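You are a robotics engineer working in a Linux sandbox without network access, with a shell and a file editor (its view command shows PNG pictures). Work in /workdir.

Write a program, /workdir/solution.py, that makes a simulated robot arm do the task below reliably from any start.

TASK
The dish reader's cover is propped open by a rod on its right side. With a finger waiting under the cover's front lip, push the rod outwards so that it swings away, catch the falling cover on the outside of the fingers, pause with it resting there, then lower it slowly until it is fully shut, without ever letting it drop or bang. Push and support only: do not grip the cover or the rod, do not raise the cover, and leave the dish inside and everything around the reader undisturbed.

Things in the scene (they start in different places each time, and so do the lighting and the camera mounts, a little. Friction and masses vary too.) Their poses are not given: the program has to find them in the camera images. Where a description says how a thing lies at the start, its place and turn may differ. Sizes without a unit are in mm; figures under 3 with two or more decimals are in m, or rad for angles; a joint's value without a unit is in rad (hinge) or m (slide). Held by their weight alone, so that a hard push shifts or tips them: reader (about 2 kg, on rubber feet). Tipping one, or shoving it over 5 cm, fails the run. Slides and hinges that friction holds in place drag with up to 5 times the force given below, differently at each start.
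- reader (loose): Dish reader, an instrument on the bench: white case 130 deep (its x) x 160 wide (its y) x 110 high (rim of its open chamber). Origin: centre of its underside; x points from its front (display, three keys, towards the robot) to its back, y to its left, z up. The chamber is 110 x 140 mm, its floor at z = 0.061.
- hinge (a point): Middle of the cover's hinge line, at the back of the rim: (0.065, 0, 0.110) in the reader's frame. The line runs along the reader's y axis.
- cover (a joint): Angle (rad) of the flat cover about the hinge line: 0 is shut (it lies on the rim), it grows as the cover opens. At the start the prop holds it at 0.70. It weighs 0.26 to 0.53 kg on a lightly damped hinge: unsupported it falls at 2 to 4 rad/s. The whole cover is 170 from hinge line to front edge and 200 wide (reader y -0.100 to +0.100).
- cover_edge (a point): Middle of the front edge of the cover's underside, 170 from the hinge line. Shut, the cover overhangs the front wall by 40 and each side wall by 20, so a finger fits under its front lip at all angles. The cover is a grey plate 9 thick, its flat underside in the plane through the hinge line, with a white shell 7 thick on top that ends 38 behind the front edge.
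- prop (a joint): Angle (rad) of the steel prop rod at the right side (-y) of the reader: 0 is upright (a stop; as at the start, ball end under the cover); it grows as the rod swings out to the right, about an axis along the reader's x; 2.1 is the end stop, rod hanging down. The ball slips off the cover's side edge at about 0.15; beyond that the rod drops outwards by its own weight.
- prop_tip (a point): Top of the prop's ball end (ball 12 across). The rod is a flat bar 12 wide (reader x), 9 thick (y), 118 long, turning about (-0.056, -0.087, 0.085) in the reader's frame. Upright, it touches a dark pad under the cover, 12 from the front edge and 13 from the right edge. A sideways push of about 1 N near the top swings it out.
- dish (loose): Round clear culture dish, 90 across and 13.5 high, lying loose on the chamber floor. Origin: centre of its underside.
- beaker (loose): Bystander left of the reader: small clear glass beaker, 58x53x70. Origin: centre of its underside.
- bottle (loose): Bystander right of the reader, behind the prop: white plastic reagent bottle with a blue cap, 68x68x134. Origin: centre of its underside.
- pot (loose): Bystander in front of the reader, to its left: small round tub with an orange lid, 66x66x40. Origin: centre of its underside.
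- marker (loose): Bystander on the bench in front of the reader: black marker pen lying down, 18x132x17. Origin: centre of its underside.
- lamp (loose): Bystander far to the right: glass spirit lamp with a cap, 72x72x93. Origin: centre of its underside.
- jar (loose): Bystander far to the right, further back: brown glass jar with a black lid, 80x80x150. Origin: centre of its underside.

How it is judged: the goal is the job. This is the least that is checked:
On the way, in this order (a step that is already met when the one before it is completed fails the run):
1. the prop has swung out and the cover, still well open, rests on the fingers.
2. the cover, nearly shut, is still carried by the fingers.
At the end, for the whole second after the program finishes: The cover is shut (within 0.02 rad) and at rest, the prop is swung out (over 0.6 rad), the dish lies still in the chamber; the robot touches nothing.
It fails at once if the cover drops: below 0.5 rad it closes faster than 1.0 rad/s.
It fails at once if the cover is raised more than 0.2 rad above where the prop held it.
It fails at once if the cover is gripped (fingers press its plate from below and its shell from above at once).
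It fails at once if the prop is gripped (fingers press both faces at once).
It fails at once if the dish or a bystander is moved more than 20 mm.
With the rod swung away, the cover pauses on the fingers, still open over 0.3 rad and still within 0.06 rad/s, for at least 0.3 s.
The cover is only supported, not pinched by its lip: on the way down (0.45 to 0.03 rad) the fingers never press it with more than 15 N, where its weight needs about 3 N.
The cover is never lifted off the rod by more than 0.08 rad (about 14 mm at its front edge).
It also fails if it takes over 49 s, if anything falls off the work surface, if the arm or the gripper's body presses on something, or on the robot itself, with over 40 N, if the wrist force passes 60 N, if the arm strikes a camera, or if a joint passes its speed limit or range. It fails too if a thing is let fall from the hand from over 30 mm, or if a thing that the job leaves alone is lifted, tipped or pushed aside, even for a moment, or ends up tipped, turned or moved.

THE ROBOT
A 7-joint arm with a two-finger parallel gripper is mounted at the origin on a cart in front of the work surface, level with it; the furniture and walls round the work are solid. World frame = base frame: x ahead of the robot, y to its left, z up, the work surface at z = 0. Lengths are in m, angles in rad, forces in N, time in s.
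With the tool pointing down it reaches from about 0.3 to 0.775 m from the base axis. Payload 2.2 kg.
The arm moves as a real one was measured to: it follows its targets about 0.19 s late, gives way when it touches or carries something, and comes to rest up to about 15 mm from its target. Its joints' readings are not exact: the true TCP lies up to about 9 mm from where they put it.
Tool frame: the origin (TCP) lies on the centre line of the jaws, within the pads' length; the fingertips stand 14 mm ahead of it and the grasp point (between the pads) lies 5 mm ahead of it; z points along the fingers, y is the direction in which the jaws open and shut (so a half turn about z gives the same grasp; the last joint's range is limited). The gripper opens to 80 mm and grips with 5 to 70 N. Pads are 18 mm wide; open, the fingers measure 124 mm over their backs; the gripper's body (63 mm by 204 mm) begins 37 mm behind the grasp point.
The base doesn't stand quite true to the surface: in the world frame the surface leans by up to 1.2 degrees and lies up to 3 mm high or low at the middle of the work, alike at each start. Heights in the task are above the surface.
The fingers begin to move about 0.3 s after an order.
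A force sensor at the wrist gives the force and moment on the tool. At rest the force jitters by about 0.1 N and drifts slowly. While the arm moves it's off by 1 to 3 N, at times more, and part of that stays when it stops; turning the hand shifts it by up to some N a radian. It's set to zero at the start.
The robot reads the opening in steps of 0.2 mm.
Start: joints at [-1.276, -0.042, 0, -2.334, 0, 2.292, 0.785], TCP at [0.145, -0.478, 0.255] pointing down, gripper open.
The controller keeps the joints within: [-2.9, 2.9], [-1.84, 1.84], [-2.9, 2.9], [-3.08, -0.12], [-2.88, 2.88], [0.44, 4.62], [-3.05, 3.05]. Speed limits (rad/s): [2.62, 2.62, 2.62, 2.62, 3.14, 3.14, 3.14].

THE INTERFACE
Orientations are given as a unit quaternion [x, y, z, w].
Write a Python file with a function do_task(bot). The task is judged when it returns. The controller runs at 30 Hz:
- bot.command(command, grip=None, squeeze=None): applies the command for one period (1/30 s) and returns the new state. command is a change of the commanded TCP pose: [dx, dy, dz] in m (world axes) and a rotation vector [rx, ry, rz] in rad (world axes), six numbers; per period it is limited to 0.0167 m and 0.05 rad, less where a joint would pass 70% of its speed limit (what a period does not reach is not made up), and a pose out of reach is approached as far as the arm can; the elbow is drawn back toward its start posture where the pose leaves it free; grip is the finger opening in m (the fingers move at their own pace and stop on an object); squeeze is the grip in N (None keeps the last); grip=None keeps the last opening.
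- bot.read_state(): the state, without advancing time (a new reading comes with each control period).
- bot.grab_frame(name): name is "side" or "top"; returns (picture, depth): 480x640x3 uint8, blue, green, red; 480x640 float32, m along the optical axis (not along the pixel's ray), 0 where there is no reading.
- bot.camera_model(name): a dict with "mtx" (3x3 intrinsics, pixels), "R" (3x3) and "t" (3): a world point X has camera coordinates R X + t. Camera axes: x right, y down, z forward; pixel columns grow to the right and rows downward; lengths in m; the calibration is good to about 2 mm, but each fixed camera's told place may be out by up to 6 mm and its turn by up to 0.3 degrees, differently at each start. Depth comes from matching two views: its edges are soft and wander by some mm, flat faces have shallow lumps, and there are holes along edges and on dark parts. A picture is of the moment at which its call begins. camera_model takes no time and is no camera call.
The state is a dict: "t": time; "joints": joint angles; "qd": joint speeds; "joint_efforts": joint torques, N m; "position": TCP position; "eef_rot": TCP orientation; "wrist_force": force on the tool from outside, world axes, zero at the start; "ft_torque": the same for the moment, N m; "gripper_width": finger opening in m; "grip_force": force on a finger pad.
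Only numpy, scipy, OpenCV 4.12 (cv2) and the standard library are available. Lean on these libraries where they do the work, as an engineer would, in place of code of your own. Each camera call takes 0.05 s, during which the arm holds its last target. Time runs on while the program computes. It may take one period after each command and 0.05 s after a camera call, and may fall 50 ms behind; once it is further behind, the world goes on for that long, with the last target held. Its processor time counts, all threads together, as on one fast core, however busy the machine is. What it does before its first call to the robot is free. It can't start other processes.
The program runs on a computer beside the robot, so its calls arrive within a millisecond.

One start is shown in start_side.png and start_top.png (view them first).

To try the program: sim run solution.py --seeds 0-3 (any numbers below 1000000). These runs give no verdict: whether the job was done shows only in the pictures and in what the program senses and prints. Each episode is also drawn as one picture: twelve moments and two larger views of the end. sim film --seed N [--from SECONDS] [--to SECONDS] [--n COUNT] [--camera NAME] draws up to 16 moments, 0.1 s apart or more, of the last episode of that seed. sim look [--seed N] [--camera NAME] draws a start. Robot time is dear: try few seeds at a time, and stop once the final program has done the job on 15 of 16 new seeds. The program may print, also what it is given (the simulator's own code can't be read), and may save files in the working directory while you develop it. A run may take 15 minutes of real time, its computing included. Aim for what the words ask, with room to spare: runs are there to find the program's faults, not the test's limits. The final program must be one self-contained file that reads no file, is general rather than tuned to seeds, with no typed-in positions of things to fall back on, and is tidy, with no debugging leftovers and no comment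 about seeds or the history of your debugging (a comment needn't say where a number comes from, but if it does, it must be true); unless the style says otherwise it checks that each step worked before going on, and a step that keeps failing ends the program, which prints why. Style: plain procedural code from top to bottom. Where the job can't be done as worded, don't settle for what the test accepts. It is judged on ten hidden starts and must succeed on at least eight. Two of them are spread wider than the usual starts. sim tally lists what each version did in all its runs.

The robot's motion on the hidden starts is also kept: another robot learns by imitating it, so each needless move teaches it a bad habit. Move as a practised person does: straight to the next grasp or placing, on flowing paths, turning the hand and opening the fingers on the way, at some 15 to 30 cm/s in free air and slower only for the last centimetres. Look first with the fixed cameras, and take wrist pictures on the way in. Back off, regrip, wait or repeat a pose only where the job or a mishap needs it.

View /workdir/start_side.png

View /workdir/start_top.png

```bash
cd /workdir; ls -la; sim --help; nproc; python3 -c "import matplotlib; print(matplotlib.__version__)"
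```

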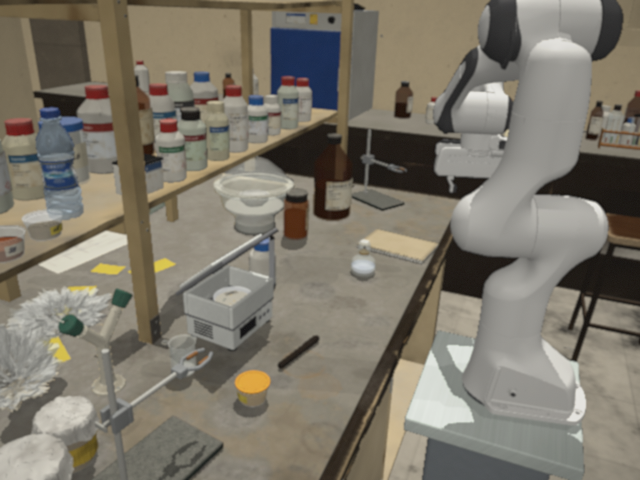

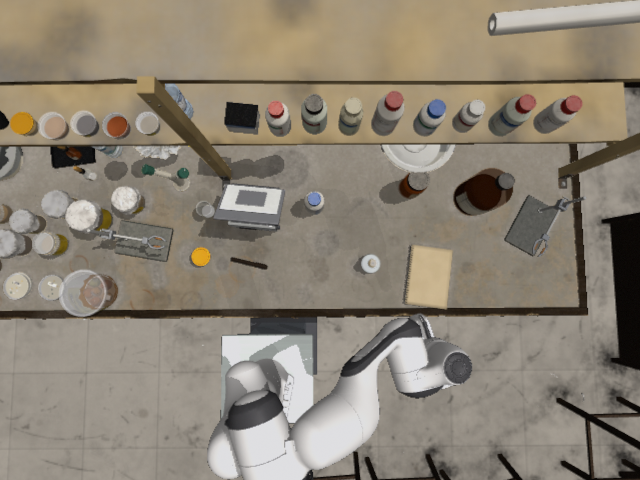

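```text
total 732
drwxr-xr-x  3 agent agent   4096 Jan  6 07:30 .
drwxr-xr-x 23 root  root    4096 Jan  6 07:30 ..
drwxr-xr-x  2 agent agent   4096 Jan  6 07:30 pics
-rw-r--r--  1 agent agent 366439 Jan  1  1970 start_side.png
-rw-r--r--  1 agent agent 367635 Jan  1  1970 start_top.png
usage: sim [-h] {run,look,film,tally} ...

positional arguments:
  {run,look,film,tally}

options:
  -h, --help            show this help message and exit
4
Traceback (most recent call last):
  File "<string>", line 1, in <module>
    import matplotlib; print(matplotlib.__version__)
    ^^^^^^^^^^^^^^^^^
ModuleNotFoundError: No module named 'matplotlib'
```

```bash
cd /workdir; sim run --help; sim look --help; sim film --help; mkdir -p data; cat > grab.py <<'E'
import numpy as np, pickle, time, glob
def do_task(bot):
    d={}
    for n in ("side","top"):
        d[n]=[bot.grab_frame(n) for _ in range(3)]; d[n+"_m"]=bot.camera_model(n)
    d["s"]=bot.read_state()
    print(d["s"], d["side_m"], d["top_m"])
    pickle.dump(d,open("/workdir/data/g_%d.pkl"%time.time_ns(),"wb"))
E
sim run grab.py --seeds 0-5; ls data pics
```

```text
usage: sim run [-h] [--seeds SEEDS] [--film] program

positional arguments:
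  program

options:
  -h, --help     show this help message and exit
  --seeds SEEDS
  --film
usage: sim look [-h] [--seed SEED] [--camera CAMERA]

options:
  -h, --help       show this help message and exit
  --seed SEED
  --camera CAMERA
usage: sim film [-h] [--seed SEED] [--from START] [--to STOP] [--n N]
                [--camera CAMERA]

options:
  -h, --help       show this help message and exit
  --seed SEED
  --from START
  --to STOP
  --n N
  --camera CAMERA
seed 0: ran (1.6 s)
  peaks (forces smoothed over 0.04 s; joint_speed as a share of its limit): {'wrist_N': 0.07, 'joint_speed': 0.0}
  printed:
    {'t': 0.3, 'joints': array([-1.27609759e+00, -3.99061783e-02,  1.01532892e-04, -2.33657007e+00,
           -1.65382696e-06,  2.29221475e+00,  7.85399259e-01]), 'qd': array([-3.72255878e-04, -3.26368156e-04, -4.52868949e-04,  3.60851856e-04,
           -7.30015876e-06,  2.81735204e-04,  8.81309382e-04]), 'joint_efforts': array([ -0.03585803, -27.03116286,  -0.16849494,  21.31079545,
             0.53408665,   2.35042499,   0.03975937]), 'position': array([ 0.14494749, -0.47735539,  0.25286076]), 'eef_rot': array([ 0.80328736, -0.5955875 , -0.00178855, -0.0013228 ]), 'wrist_force': array([-0.1216198 ,  0.01143712, -0.05316152]), 'ft_torque': array([0.00266378, 0.00103341, 0.00697154]), 'grip_force': 0.0, 'gripper_width': 0.080442} {'mtx': array([[545.36954449,   0.        , 312.20050078],
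           [  0.        , 545.36954449, 233.78603744],
           [  0.        ,   0.        ,   1.        ]]), 'R': array([[-0.92277652, -0.38487607, -0.01881217],
           [-0.13859655,  0.37705926, -0.91576051],
           [ 0.35954761, -0.842435  , -0.40128393]]), 't': array([0.37112338, 0.27342886, 1.06133713])} {'mtx': array([[412.29501129,   0.        , 314.7509604 ],
           [  0.        , 412.29501129, 237.24974085],
           [  0.        ,   0.        ,   1.        ]]), 'R': array([[ 0.0026784 , -0.99997839, -0.00600455],
           [-0.99587682, -0.00212284, -0.09069097],
           [ 0.09067627,  0.00622269, -0.99586098]]), 't': array([-0.165234  ,  0.51014596,  1.41848863])}
seed 1: ran (1.6 s)
  peaks (forces smoothed over 0.04 s; joint_speed as a share of its limit): {'wrist_N': 0.07, 'joint_speed': 0.0}
  printed:
    {'t': 0.3, 'joints': array([-1.27610055e+00, -3.99053016e-02,  1.01842217e-04, -2.33657151e+00,
           -1.28833260e-06,  2.29221724e+00,  7.85400048e-01]), 'qd': array([ 8.51707179e-04, -2.93456861e-05,  2.15347381e-04,  3.14522160e-04,
            5.24521002e-04,  6.44585117e-04,  2.77828796e-04]), 'joint_efforts': array([ -0.17232174, -27.09518655,  -0.21468563,  21.2353846 ,
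             0.50177456,   2.36337448,   0.13646888]), 'position': array([ 0.14494622, -0.47735563,  0.25285992]), 'eef_rot': array([ 0.80328626, -0.59558898, -0.0017884 , -0.00132286]), 'wrist_force': array([-0.15514326, -0.04970695,  0.00409774]), 'ft_torque': array([-0.00101496, -0.00412099, -0.00473261]), 'grip_force': 0.0, 'gripper_width': 0.080442} {'mtx': array([[545.36954449,   0.        , 312.20050078],
           [  0.        , 545.36954449, 233.78603744],
           [  0.        ,   0.        ,   1.        ]]), 'R': array([[-0.92935728, -0.36898345, -0.01209353],
           [-0.14486257,  0.39460382, -0.90736027],
           [ 0.33957308, -0.84150998, -0.42017982]]), 't': array([0.37003326, 0.27306048, 1.08123769])} {'mtx': array([[412.29501129,   0.        , 314.7509604 ],
           [  0.        , 412.29501129, 237.24974085],
           [  0.        ,   0.        ,   1.        ]]), 'R': array([[-0.01928596, -0.99981108, -0.00241885],
           [-0.9976245 ,  0.01940369, -0.06609724],
           [ 0.06613169,  0.00113835, -0.99781025]]), 't': array([-0.17275809,  0.47837003,  1.42524437])}
seed 2: ran (1.6 s)
  peaks (forces smoothed over 0.04 s; joint_speed as a share of its limit): {'wrist_N': 0.07, 'joint_speed': 0.0}
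  printed:
    {'t': 0.3, 'joints': array([-1.27610453e+00, -3.99075068e-02,  1.01264973e-04, -2.33657065e+00,
           -7.90291246e-07,  2.29221482e+00,  7.85399274e-01]), 'qd': array([ 2.96054774e-04, -4.49879455e-04, -7.81154587e-04,  1.96163236e-04,
           -3.60892133e-04,  6.66162604e-04, -7.62983285e-05]), 'joint_efforts': array([ -0.10449025, -27.10904304,  -0.1781628 ,  21.19573893,
             0.43053778,   2.32881716,   0.047109  ]), 'position': array([ 0.1449441 , -0.4773563 ,  0.25286118]), 'eef_rot': array([ 0.80328504, -0.59559063, -0.00178802, -0.00132283]), 'wrist_force': array([ 0.03725057, -0.10944395, -0.01377651]), 'ft_torque': array([0.00325087, 0.00667666, 0.00034369]), 'grip_force': 0.0, 'gripper_width': 0.080442} {'mtx': array([[545.36954449,   0.        , 312.20050078],
           [  0.        , 545.36954449, 233.78603744],
           [  0.        ,   0.        ,   1.        ]]), 'R': array([[-0.9208067 , -0.38893715, -0.0290328 ],
           [-0.1364159 ,  0.39091188, -0.91026293],
           [ 0.36538434, -0.83421568, -0.41301149]]), 't': array([0.40318515, 0.27659673, 1.06082195])} {'mtx': array([[412.29501129,   0.        , 314.7509604 ],
           [  0.        , 412.29501129, 237.24974085],
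           [  0.        ,   0.        ,   1.        ]]), 'R': array([[-0.02934518, -0.99948276, -0.01315543],
           [-0.99571035,  0.03038472, -0.08739372],
           [ 0.08774824,  0.01053441, -0.99608698]]), 't': array([-0.16104381,  0.49962863,  1.44621764])}
seed 3: ran (1.6 s)
  peaks (forces smoothed over 0.04 s; joint_speed as a share of its limit): {'wrist_N': 0.07, 'joint_speed': 0.0}
  printed:
    {'t': 0.3, 'joints': array([-1.27609962e+00, -3.99077958e-02,  1.00436667e-04, -2.33656949e+00,
           -6.05174215e-07,  2.29221287e+00,  7.85399052e-01]), 'qd': array([-1.18726298e-04,  5.02028562e-05,  7.24144624e-04, -5.05194362e-04,
            4.19643866e-04,  9.25783482e-05,  1.28281980e-03]), 'joint_efforts': array([ -0.13613646, -27.07403403,  -0.11241501,  21.28840805,
             0.47412418,   2.38664644,   0.10315051]), 'position': array([ 0.14494609, -0.47735579,  0.25286165]), 'eef_rot': array([ 0.80328628, -0.59558895, -0.00178817, -0.00132304]), 'wrist_force': array([-0.08697387,  0.08011405, -0.05156044]), 'ft_torque': array([ 0.0043343 ,  0.00590281, -0.00451692]), 'grip_force': 0.0, 'gripper_width': 0.080442} {'mtx': array([[545.36954449,   0.        , 312.20050078],
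           [  0.        , 545.36954449, 233.78603744],
           [  0.        ,   0.        ,   1.        ]]), 'R': array([[-0.90861418, -0.41710032,  0.02115647],
           [-0.19156362,  0.37121829, -0.90857051],
           [ 0.37111138, -0.82959285, -0.41719545]]), 't': array([0.37212826, 0.28839929, 1.0644454 ])} {'mtx': array([[412.29501129,   0.        , 314.7509604 ],
           [  0.        , 412.29501129, 237.24974085],
           [  0.        ,   0.        ,   1.        ]]), 'R': array([[-0.01247974, -0.99985948, -0.01119232],
           [-0.99719294,  0.01327133, -0.07368932],
           [ 0.0738275 ,  0.01024127, -0.99721844]]), 't': array([-0.17044889,  0.49143603,  1.44677014])}
seed 4: ran (1.6 s)
  peaks (forces smoothed over 0.04 s; joint_speed as a share of its limit): {'wrist_N': 0.07, 'joint_speed': 0.0}
  printed:
    {'t': 0.3, 'joints': array([-1.27610032e+00, -3.99077006e-02,  1.01280487e-04, -2.33656966e+00,
           -1.53623340e-06,  2.29221499e+00,  7.85398241e-01]), 'qd': array([ 6.95607113e-05, -5.47068952e-05, -3.67300292e-04,  1.05374241e-03,
            2.64644513e-04, -6.13964069e-04,  4.16150530e-04]), 'joint_efforts': array([ -0.15224002, -27.02941596,  -0.21859066,  21.28091785,
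             0.47908552,   2.40881709,   0.03127828]), 'position': array([ 0.14494618, -0.47735614,  0.25286171]), 'eef_rot': array([ 0.80328675, -0.59558832, -0.00178765, -0.0013222 ]), 'wrist_force': array([ 0.09780468, -0.15729241,  0.03177197]), 'ft_torque': array([ 0.00265911,  0.00553567, -0.0001988 ]), 'grip_force': 0.0, 'gripper_width': 0.080442} {'mtx': array([[545.36954449,   0.        , 312.20050078],
           [  0.        , 545.36954449, 233.78603744],
           [  0.        ,   0.        ,   1.        ]]), 'R': array([[-0.91354187, -0.40629729,  0.0190724 ],
           [-0.1807492 ,  0.363507  , -0.91388861],
           [ 0.36437751, -0.83832283, -0.40551678]]), 't': array([0.37324969, 0.30550187, 1.07276763])} {'mtx': array([[412.29501129,   0.        , 314.7509604 ],
           [  0.        , 412.29501129, 237.24974085],
           [  0.        ,   0.        ,   1.        ]]), 'R': array([[-3.28765779e-02, -9.99457268e-01, -2.07356988e-03],
           [-9.95150949e-01,  3.29272158e-02, -9.26843388e-02],
           [ 9.27023129e-02, -9.83628851e-04, -9.95693383e-01]]), 't': array([-0.16973617,  0.5204829 ,  1.40808881])}
seed 5: ran (1.6 s)
  peaks (forces smoothed over 0.04 s; joint_speed as a share of its limit): {'wrist_N': 0.07, 'joint_speed': 0.0}
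  printed:
    {'t': 0.3, 'joints': array([-1.27609942e+00, -3.99073863e-02,  9.93484464e-05, -2.33656817e+00,
            2.56564630e-07,  2.29221477e+00,  7.85398427e-01]), 'qd': array([ 5.35474356e-04,  2.60582184e-04,  4.31881779e-04, -4.37134394e-05,
           -1.31458218e-03,  1.48181346e-04,  2.98608954e-04]), 'joint_efforts': array([-1.38912990e-01, -2.70658751e+01, -9.58994171e-02,  2.12034901e+01,
            5.39325953e-01,  2.45475668e+00, -2.08650890e-02]), 'position': array([ 0.14494601, -0.47735673,  0.25286218]), 'eef_rot': array([ 0.80328604, -0.59558929, -0.00178684, -0.00132248]), 'wrist_force': array([ 0.01801071, -0.00817247, -0.02144386]), 'ft_torque': array([0.0092116 , 0.00075688, 0.00253344]), 'grip_force': 0.0, 'gripper_width': 0.080442} {'mtx': array([[545.36954449,   0.        , 312.20050078],
           [  0.        , 545.36954449, 233.78603744],
           [  0.        ,   0.        ,   1.        ]]), 'R': array([[-0.92741403, -0.37315142, -0.02571442],
           [-0.13536625,  0.39893147, -0.90693421],
           [ 0.34868208, -0.83762265, -0.42048675]]), 't': array([0.38959955, 0.26119843, 1.05941903])} {'mtx': array([[412.29501129,   0.        , 314.7509604 ],
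           [  0.        , 412.29501129, 237.24974085],
           [  0.        ,   0.        ,   1.        ]]), 'R': array([[-0.01983167, -0.99978706, -0.00570423],
           [-0.99492404,  0.02029754, -0.09856044],
           [ 0.09865524,  0.00372066, -0.99511472]]), 't': array([-0.16989848,  0.50401094,  1.43818524])}
6 run
data:
g_1799220714481748673.pkl
g_1799220714556399157.pkl
g_1799220714634274662.pkl
g_1799220714771718831.pkl
g_1799220723001832207.pkl
g_1799220723194229675.pkl

pics:
```

```bash
cd /workdir; cat > view.py <<'E'
import numpy as np,pickle,glob,cv2
rows=[]
for f in sorted(glob.glob("data/g_*")):
    d=pickle.load(open(f,"rb"))
    row=[]
    for n,h in (("side",80),("top",60)):
        m=d[n+"_m"]; p=m["mtx"]@(m["R"]@np.array([.57,.03,.12])+m["t"]); u,v=(p[:2]/p[2]).astype(int)
        im,de=d[n][0]
        row.append(cv2.resize(im[v-h:v+h,u-h:u+h],(480,480),interpolation=cv2.INTER_CUBIC))
        x=de[v-h:v+h,u-h:u+h]; c=cv2.applyColorMap(np.clip((x-p[2]+.2)/.4*255,0,255).astype(np.uint8),cv2.COLORMAP_TURBO); c[x==0]=0
        row.append(cv2.resize(c,(480,480),interpolation=cv2.INTER_NEAREST))
    rows.append(np.hstack(row))
cv2.imwrite("a.png",np.vstack(rows[:3]));cv2.imwrite("b.png",np.vstack(rows[3:6]))
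E
python3 view.py; sim look --seed 0 --camera x
```

View /workdir/a.png

View /workdir/b.png

```text
refused: cameras: side, top
```

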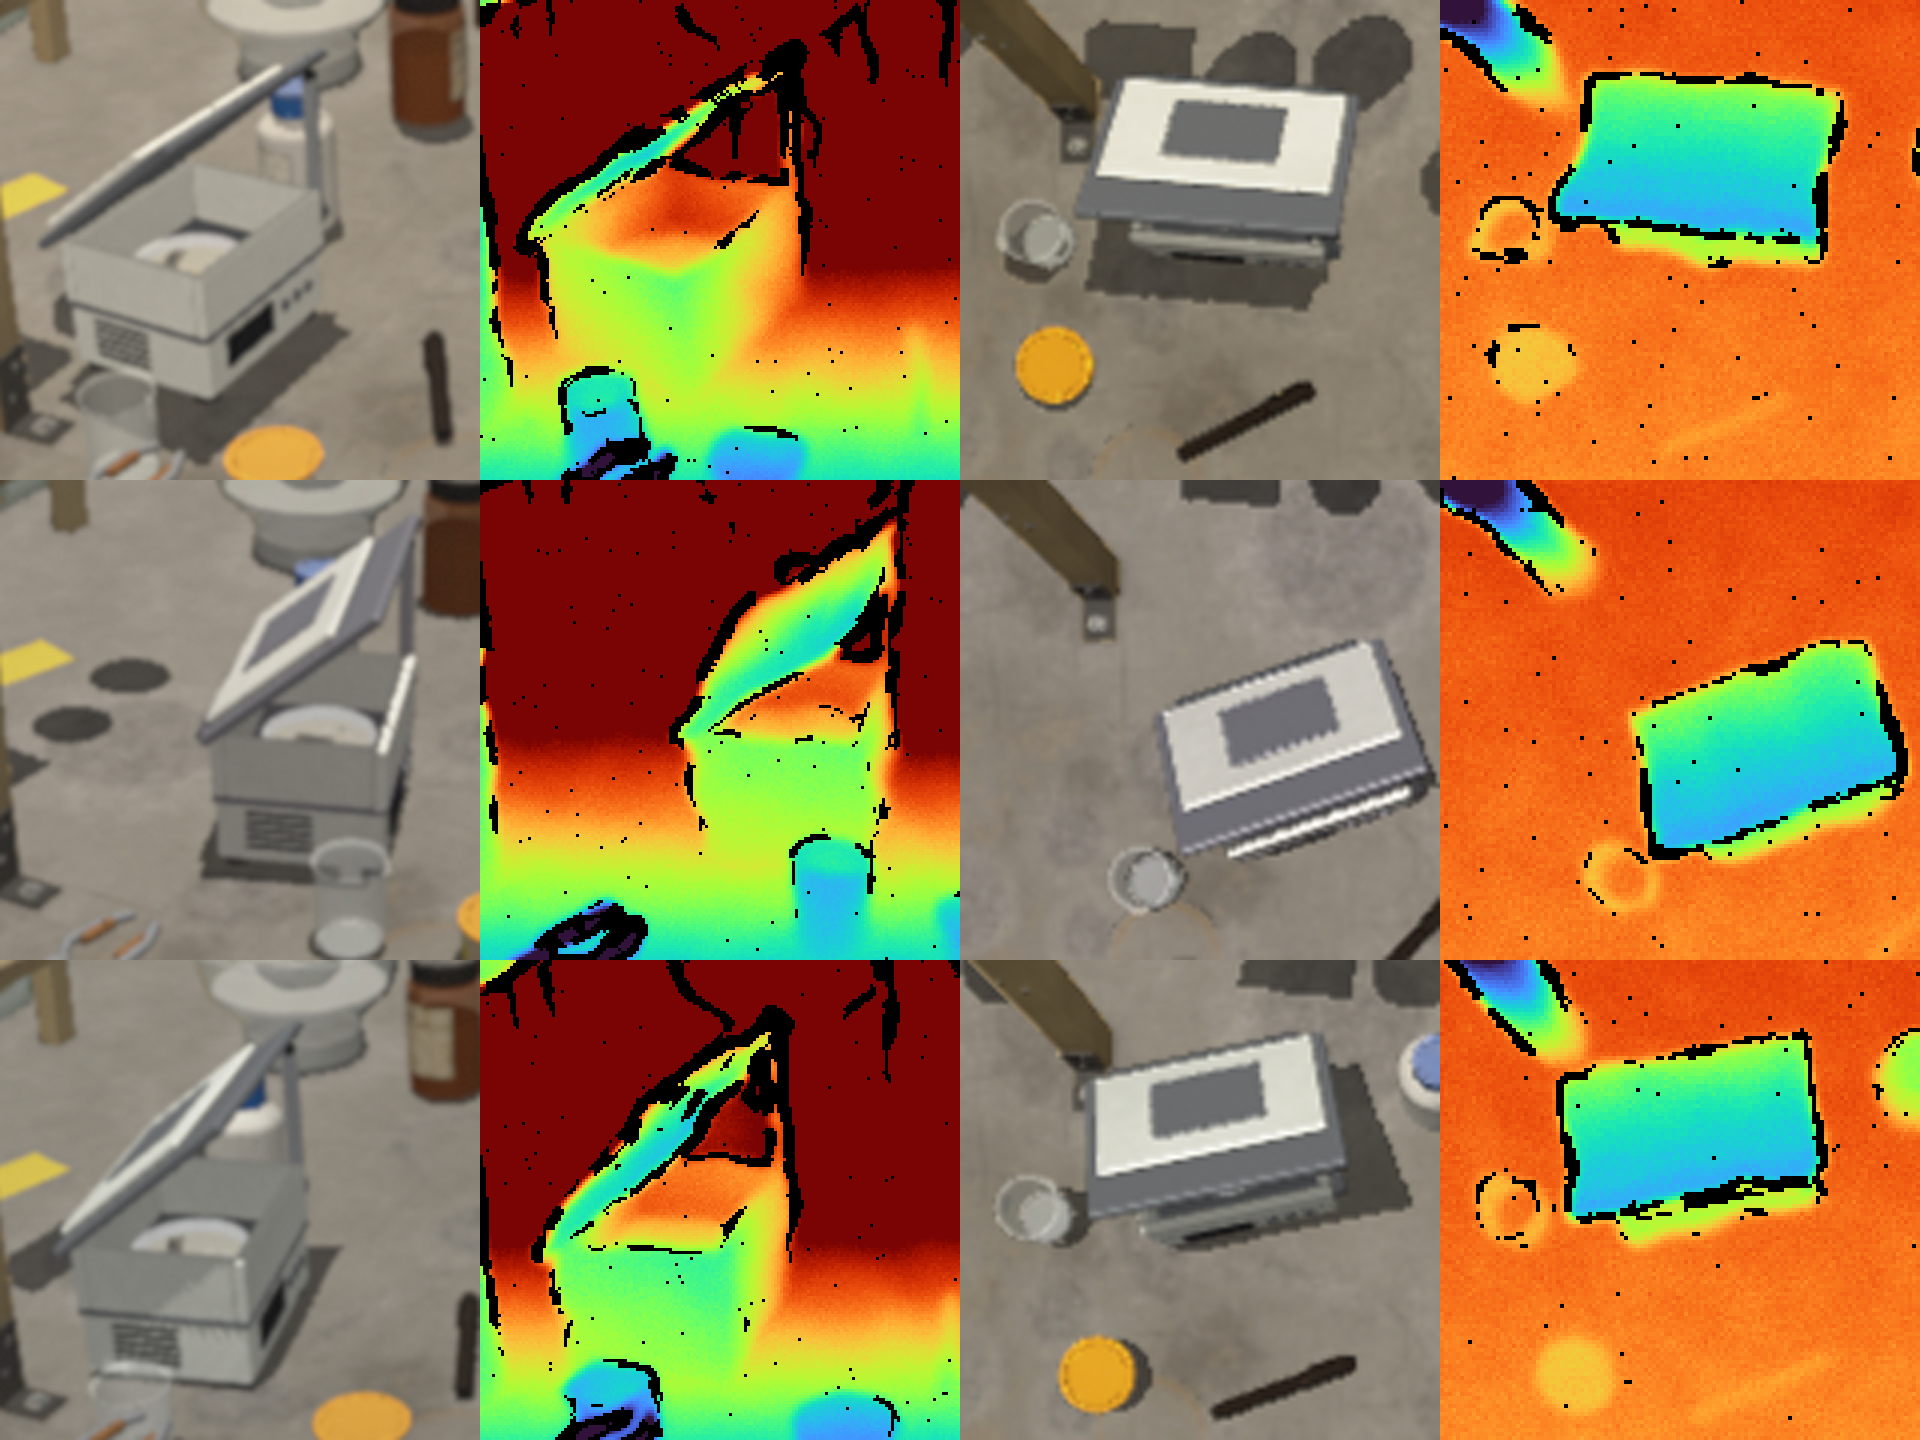

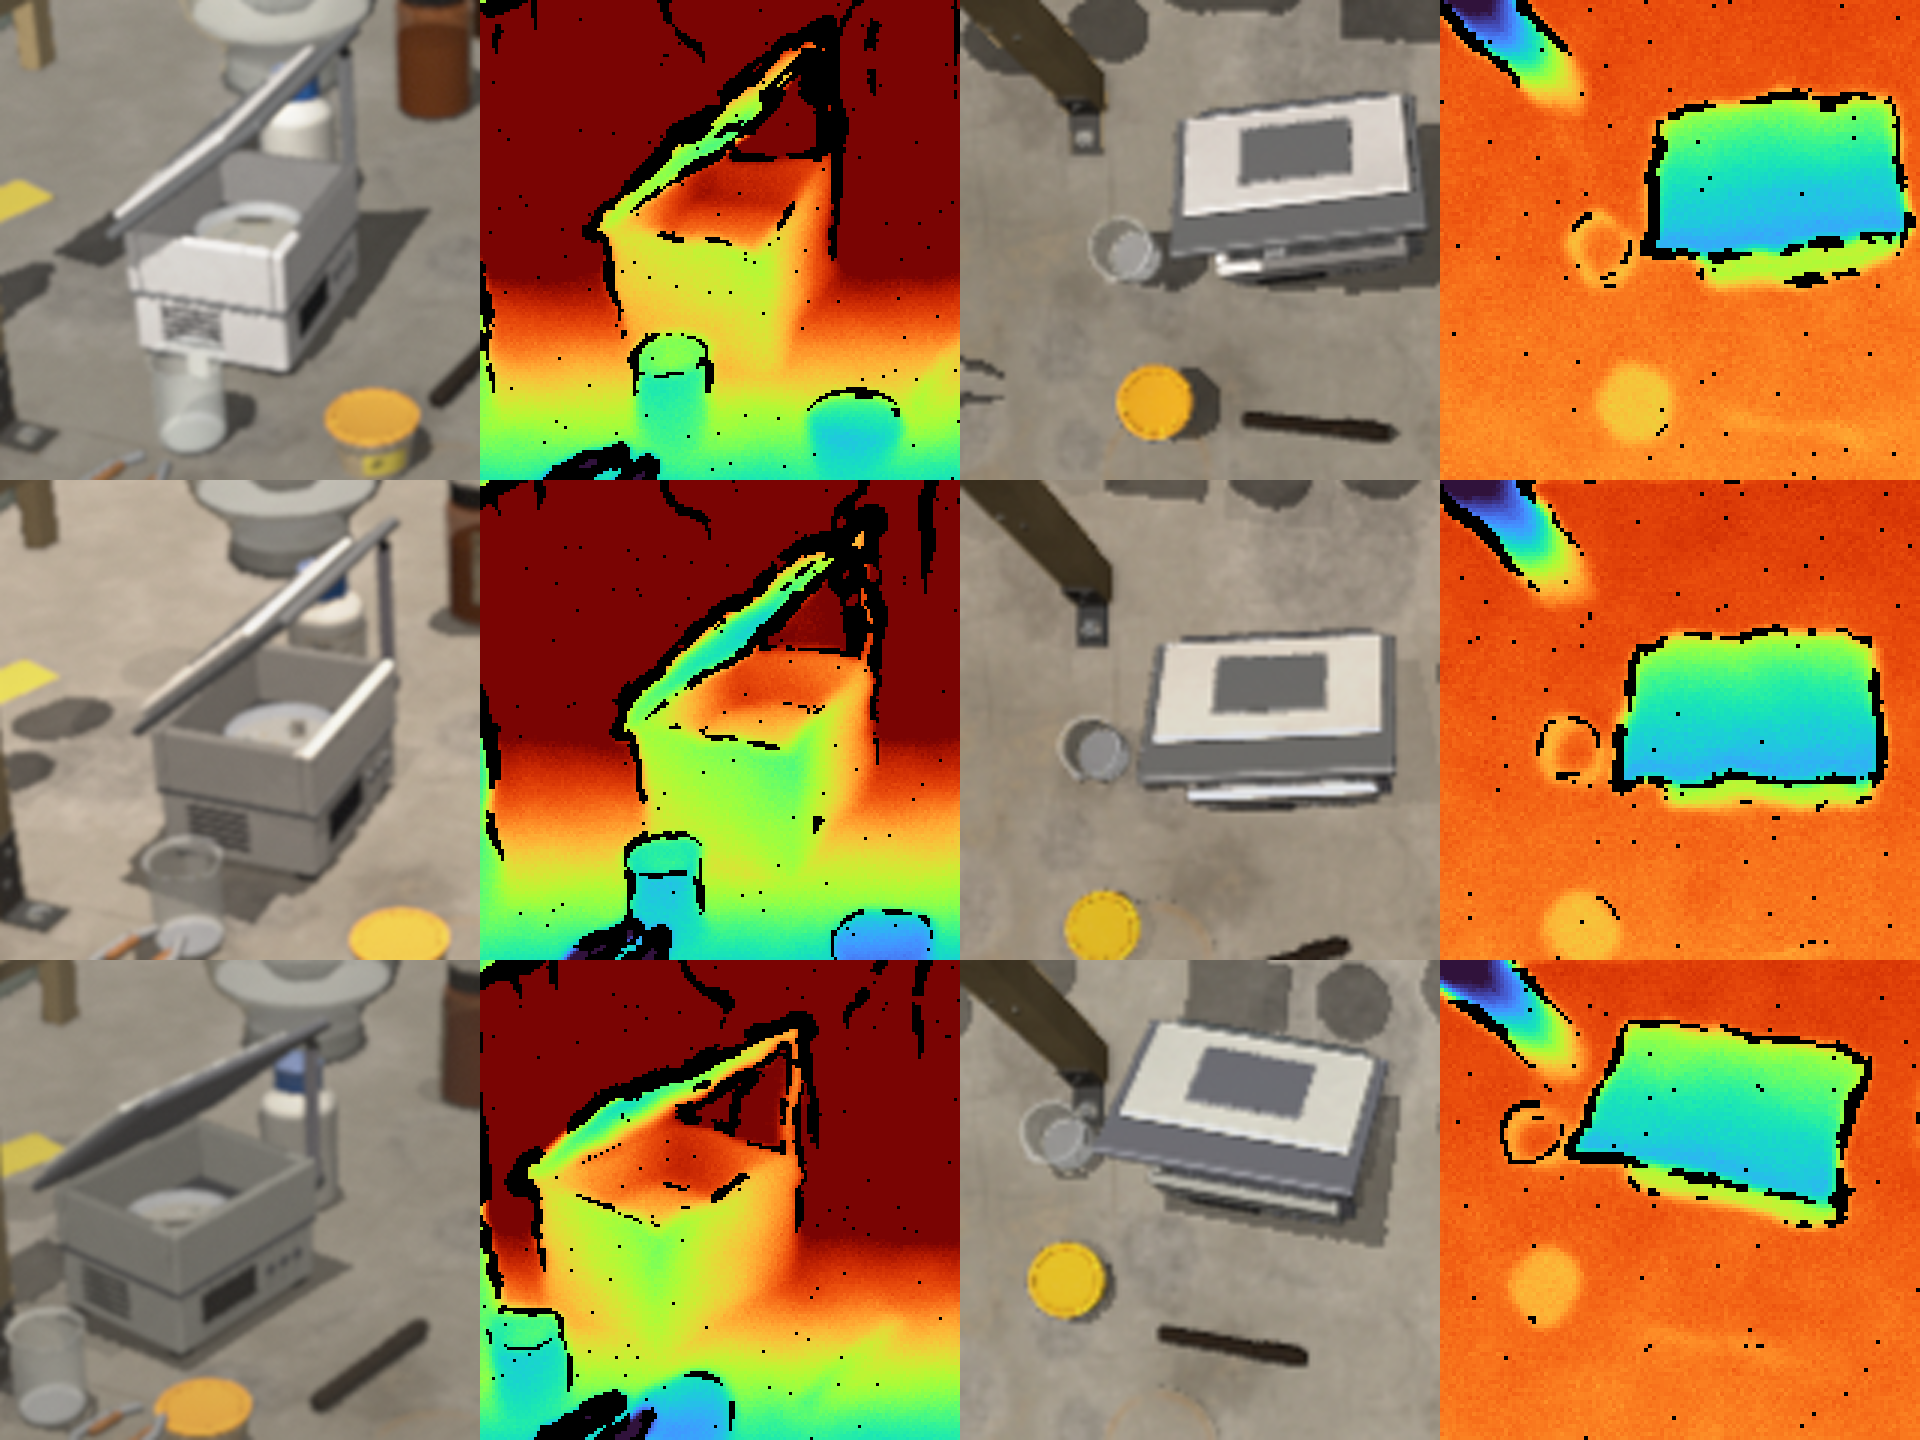

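```bash
cd /workdir; cat > an1.py <<'E'
import numpy as np,pickle,glob,cv2
np.set_printoptions(precision=4,suppress=True,linewidth=150)
def cloud(de,m):
    v,u=np.indices(de.shape); K=m["mtx"]
    c=np.dstack([(u-K[0,2])/K[0,0]*de,(v-K[1,2])/K[1,1]*de,de])
    return (c-m["t"])@m["R"]
if __name__=="__main__":
  ims=[]
  for f in sorted(glob.glob("data/g_*")):
    d=pickle.load(open(f,"rb"));row=[]
    for n in("top","side"):
        m=d[n+"_m"];de=d[n][0][1];P=cloud(de,m)
        ok=(de>0)&(P[...,0]>.3)&(P[...,0]<.7)&(abs(P[...,1])<.35)&(abs(P[...,2])<.025)
        p=P[ok];A=np.c_[p[:,0]-.5,p[:,1],np.ones(len(p))];w=np.ones(len(p),bool)
        for t in(.01,.006,.004,.004):
            c=np.linalg.lstsq(A[w],p[w,2],rcond=None)[0];w=abs(A@c-p[:,2])<t
        e=d[n][1][1];k=ok&(e>0)
        print(n,c,(A@c-p[:,2])[w].std(),"frame diff",np.median(abs(de-e)[k]),-m["R"].T@m["t"])
        h=P[...,2]-(c[0]*(P[...,0]-.5)+c[1]*P[...,1]+c[2])
        row.append(cv2.applyColorMap(np.clip(h/.016*255+128,0,255).astype(np.uint8),cv2.COLORMAP_TURBO))
        if n=="top":
            k=((de>0)&(h>.125)&(h<.25)&(P[...,0]>.3)&(P[...,0]<.8)&(abs(P[...,1])<.35)).astype(np.uint8)
            N,l,s,_=cv2.connectedComponentsWithStats(k);i=1+s[1:,4].argmax();q=P[l==i]
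            print("   ",cv2.minAreaRect(q[:,:2].astype(np.float32)))
    ims.append(np.hstack(row))
  cv2.imwrite("a.png",np.vstack(ims[:2]))
E
python3 an1.py
```

View /workdir/a.png

```text
top [-0.0005  0.0119  0.0089] 0.002164593215834516 frame diff 0.0033607483 [ 0.3796 -0.1836  1.4533]
    ((0.6319966316223145, 0.012695126235485077), (0.2080729454755783, 0.12671473622322083), 84.95072174072266)
side [0.0032 0.0069 0.0014] 0.0019236567283174172 frame diff 0.0028668642 [0.0163 0.9387 0.7066]
top [-0.0023  0.005   0.0035] 0.0021410157429699807 frame diff 0.003442645 [ 0.3811 -0.1918  1.4771]
    ((0.5451773405075073, -0.037408553063869476), (0.12686119973659515, 0.20766666531562805), 20.387821197509766)
side [ 0.0029 -0.0003  0.0087] 0.0019168842648327516 frame diff 0.0029652715 [-0.0017  0.9312  0.6982]
top [0.0007 0.0078 0.0073] 0.0021644785152066036 frame diff 0.0033262968 [ 0.3799 -0.173   1.4579]
    ((0.6248863339424133, 0.02049154043197632), (0.12571963667869568, 0.1988934427499771), 10.395049095153809)
side [ 0.0005  0.012  -0.0058] 0.0019329743320644498 frame diff 0.002988875 [-0.0012  0.9338  0.6833]
top [0.0012 0.0107 0.0076] 0.0021779211908619475 frame diff 0.0033931136 [ 0.3659 -0.1914  1.4821]
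    ((0.6154667139053345, -0.055276840925216675), (0.12880587577819824, 0.2002132683992386), 4.821506023406982)
side [ 0.008   0.0127 -0.0028] 0.0019080351272803124 frame diff 0.0027965307 [0.0214 0.9336 0.7016]
top [ 0.0002  0.0089 -0.0005] 0.0021702440190186968 frame diff 0.0034475923 [ 0.3562 -0.1854  1.4799]
    ((0.5759365558624268, -0.028472326695919037), (0.20955555140972137, 0.12506185472011566), 89.32518005371094)
side [0.0048 0.009  0.0071] 0.0019316690777883587 frame diff 0.0028946996 [0.0273 0.9286 0.6924]
top [0.0009 0.0069 0.0003] 0.0021548485228200043 frame diff 0.003237486 [ 0.3818 -0.1854  1.4499]
    ((0.6399862766265869, -0.006572455167770386), (0.201643705368042, 0.12695981562137604), 78.89234161376953)
side [ 0.0007  0.0089 -0.0012] 0.001923978076893335 frame diff 0.0030154288 [0.0053 0.9399 0.7071]
```

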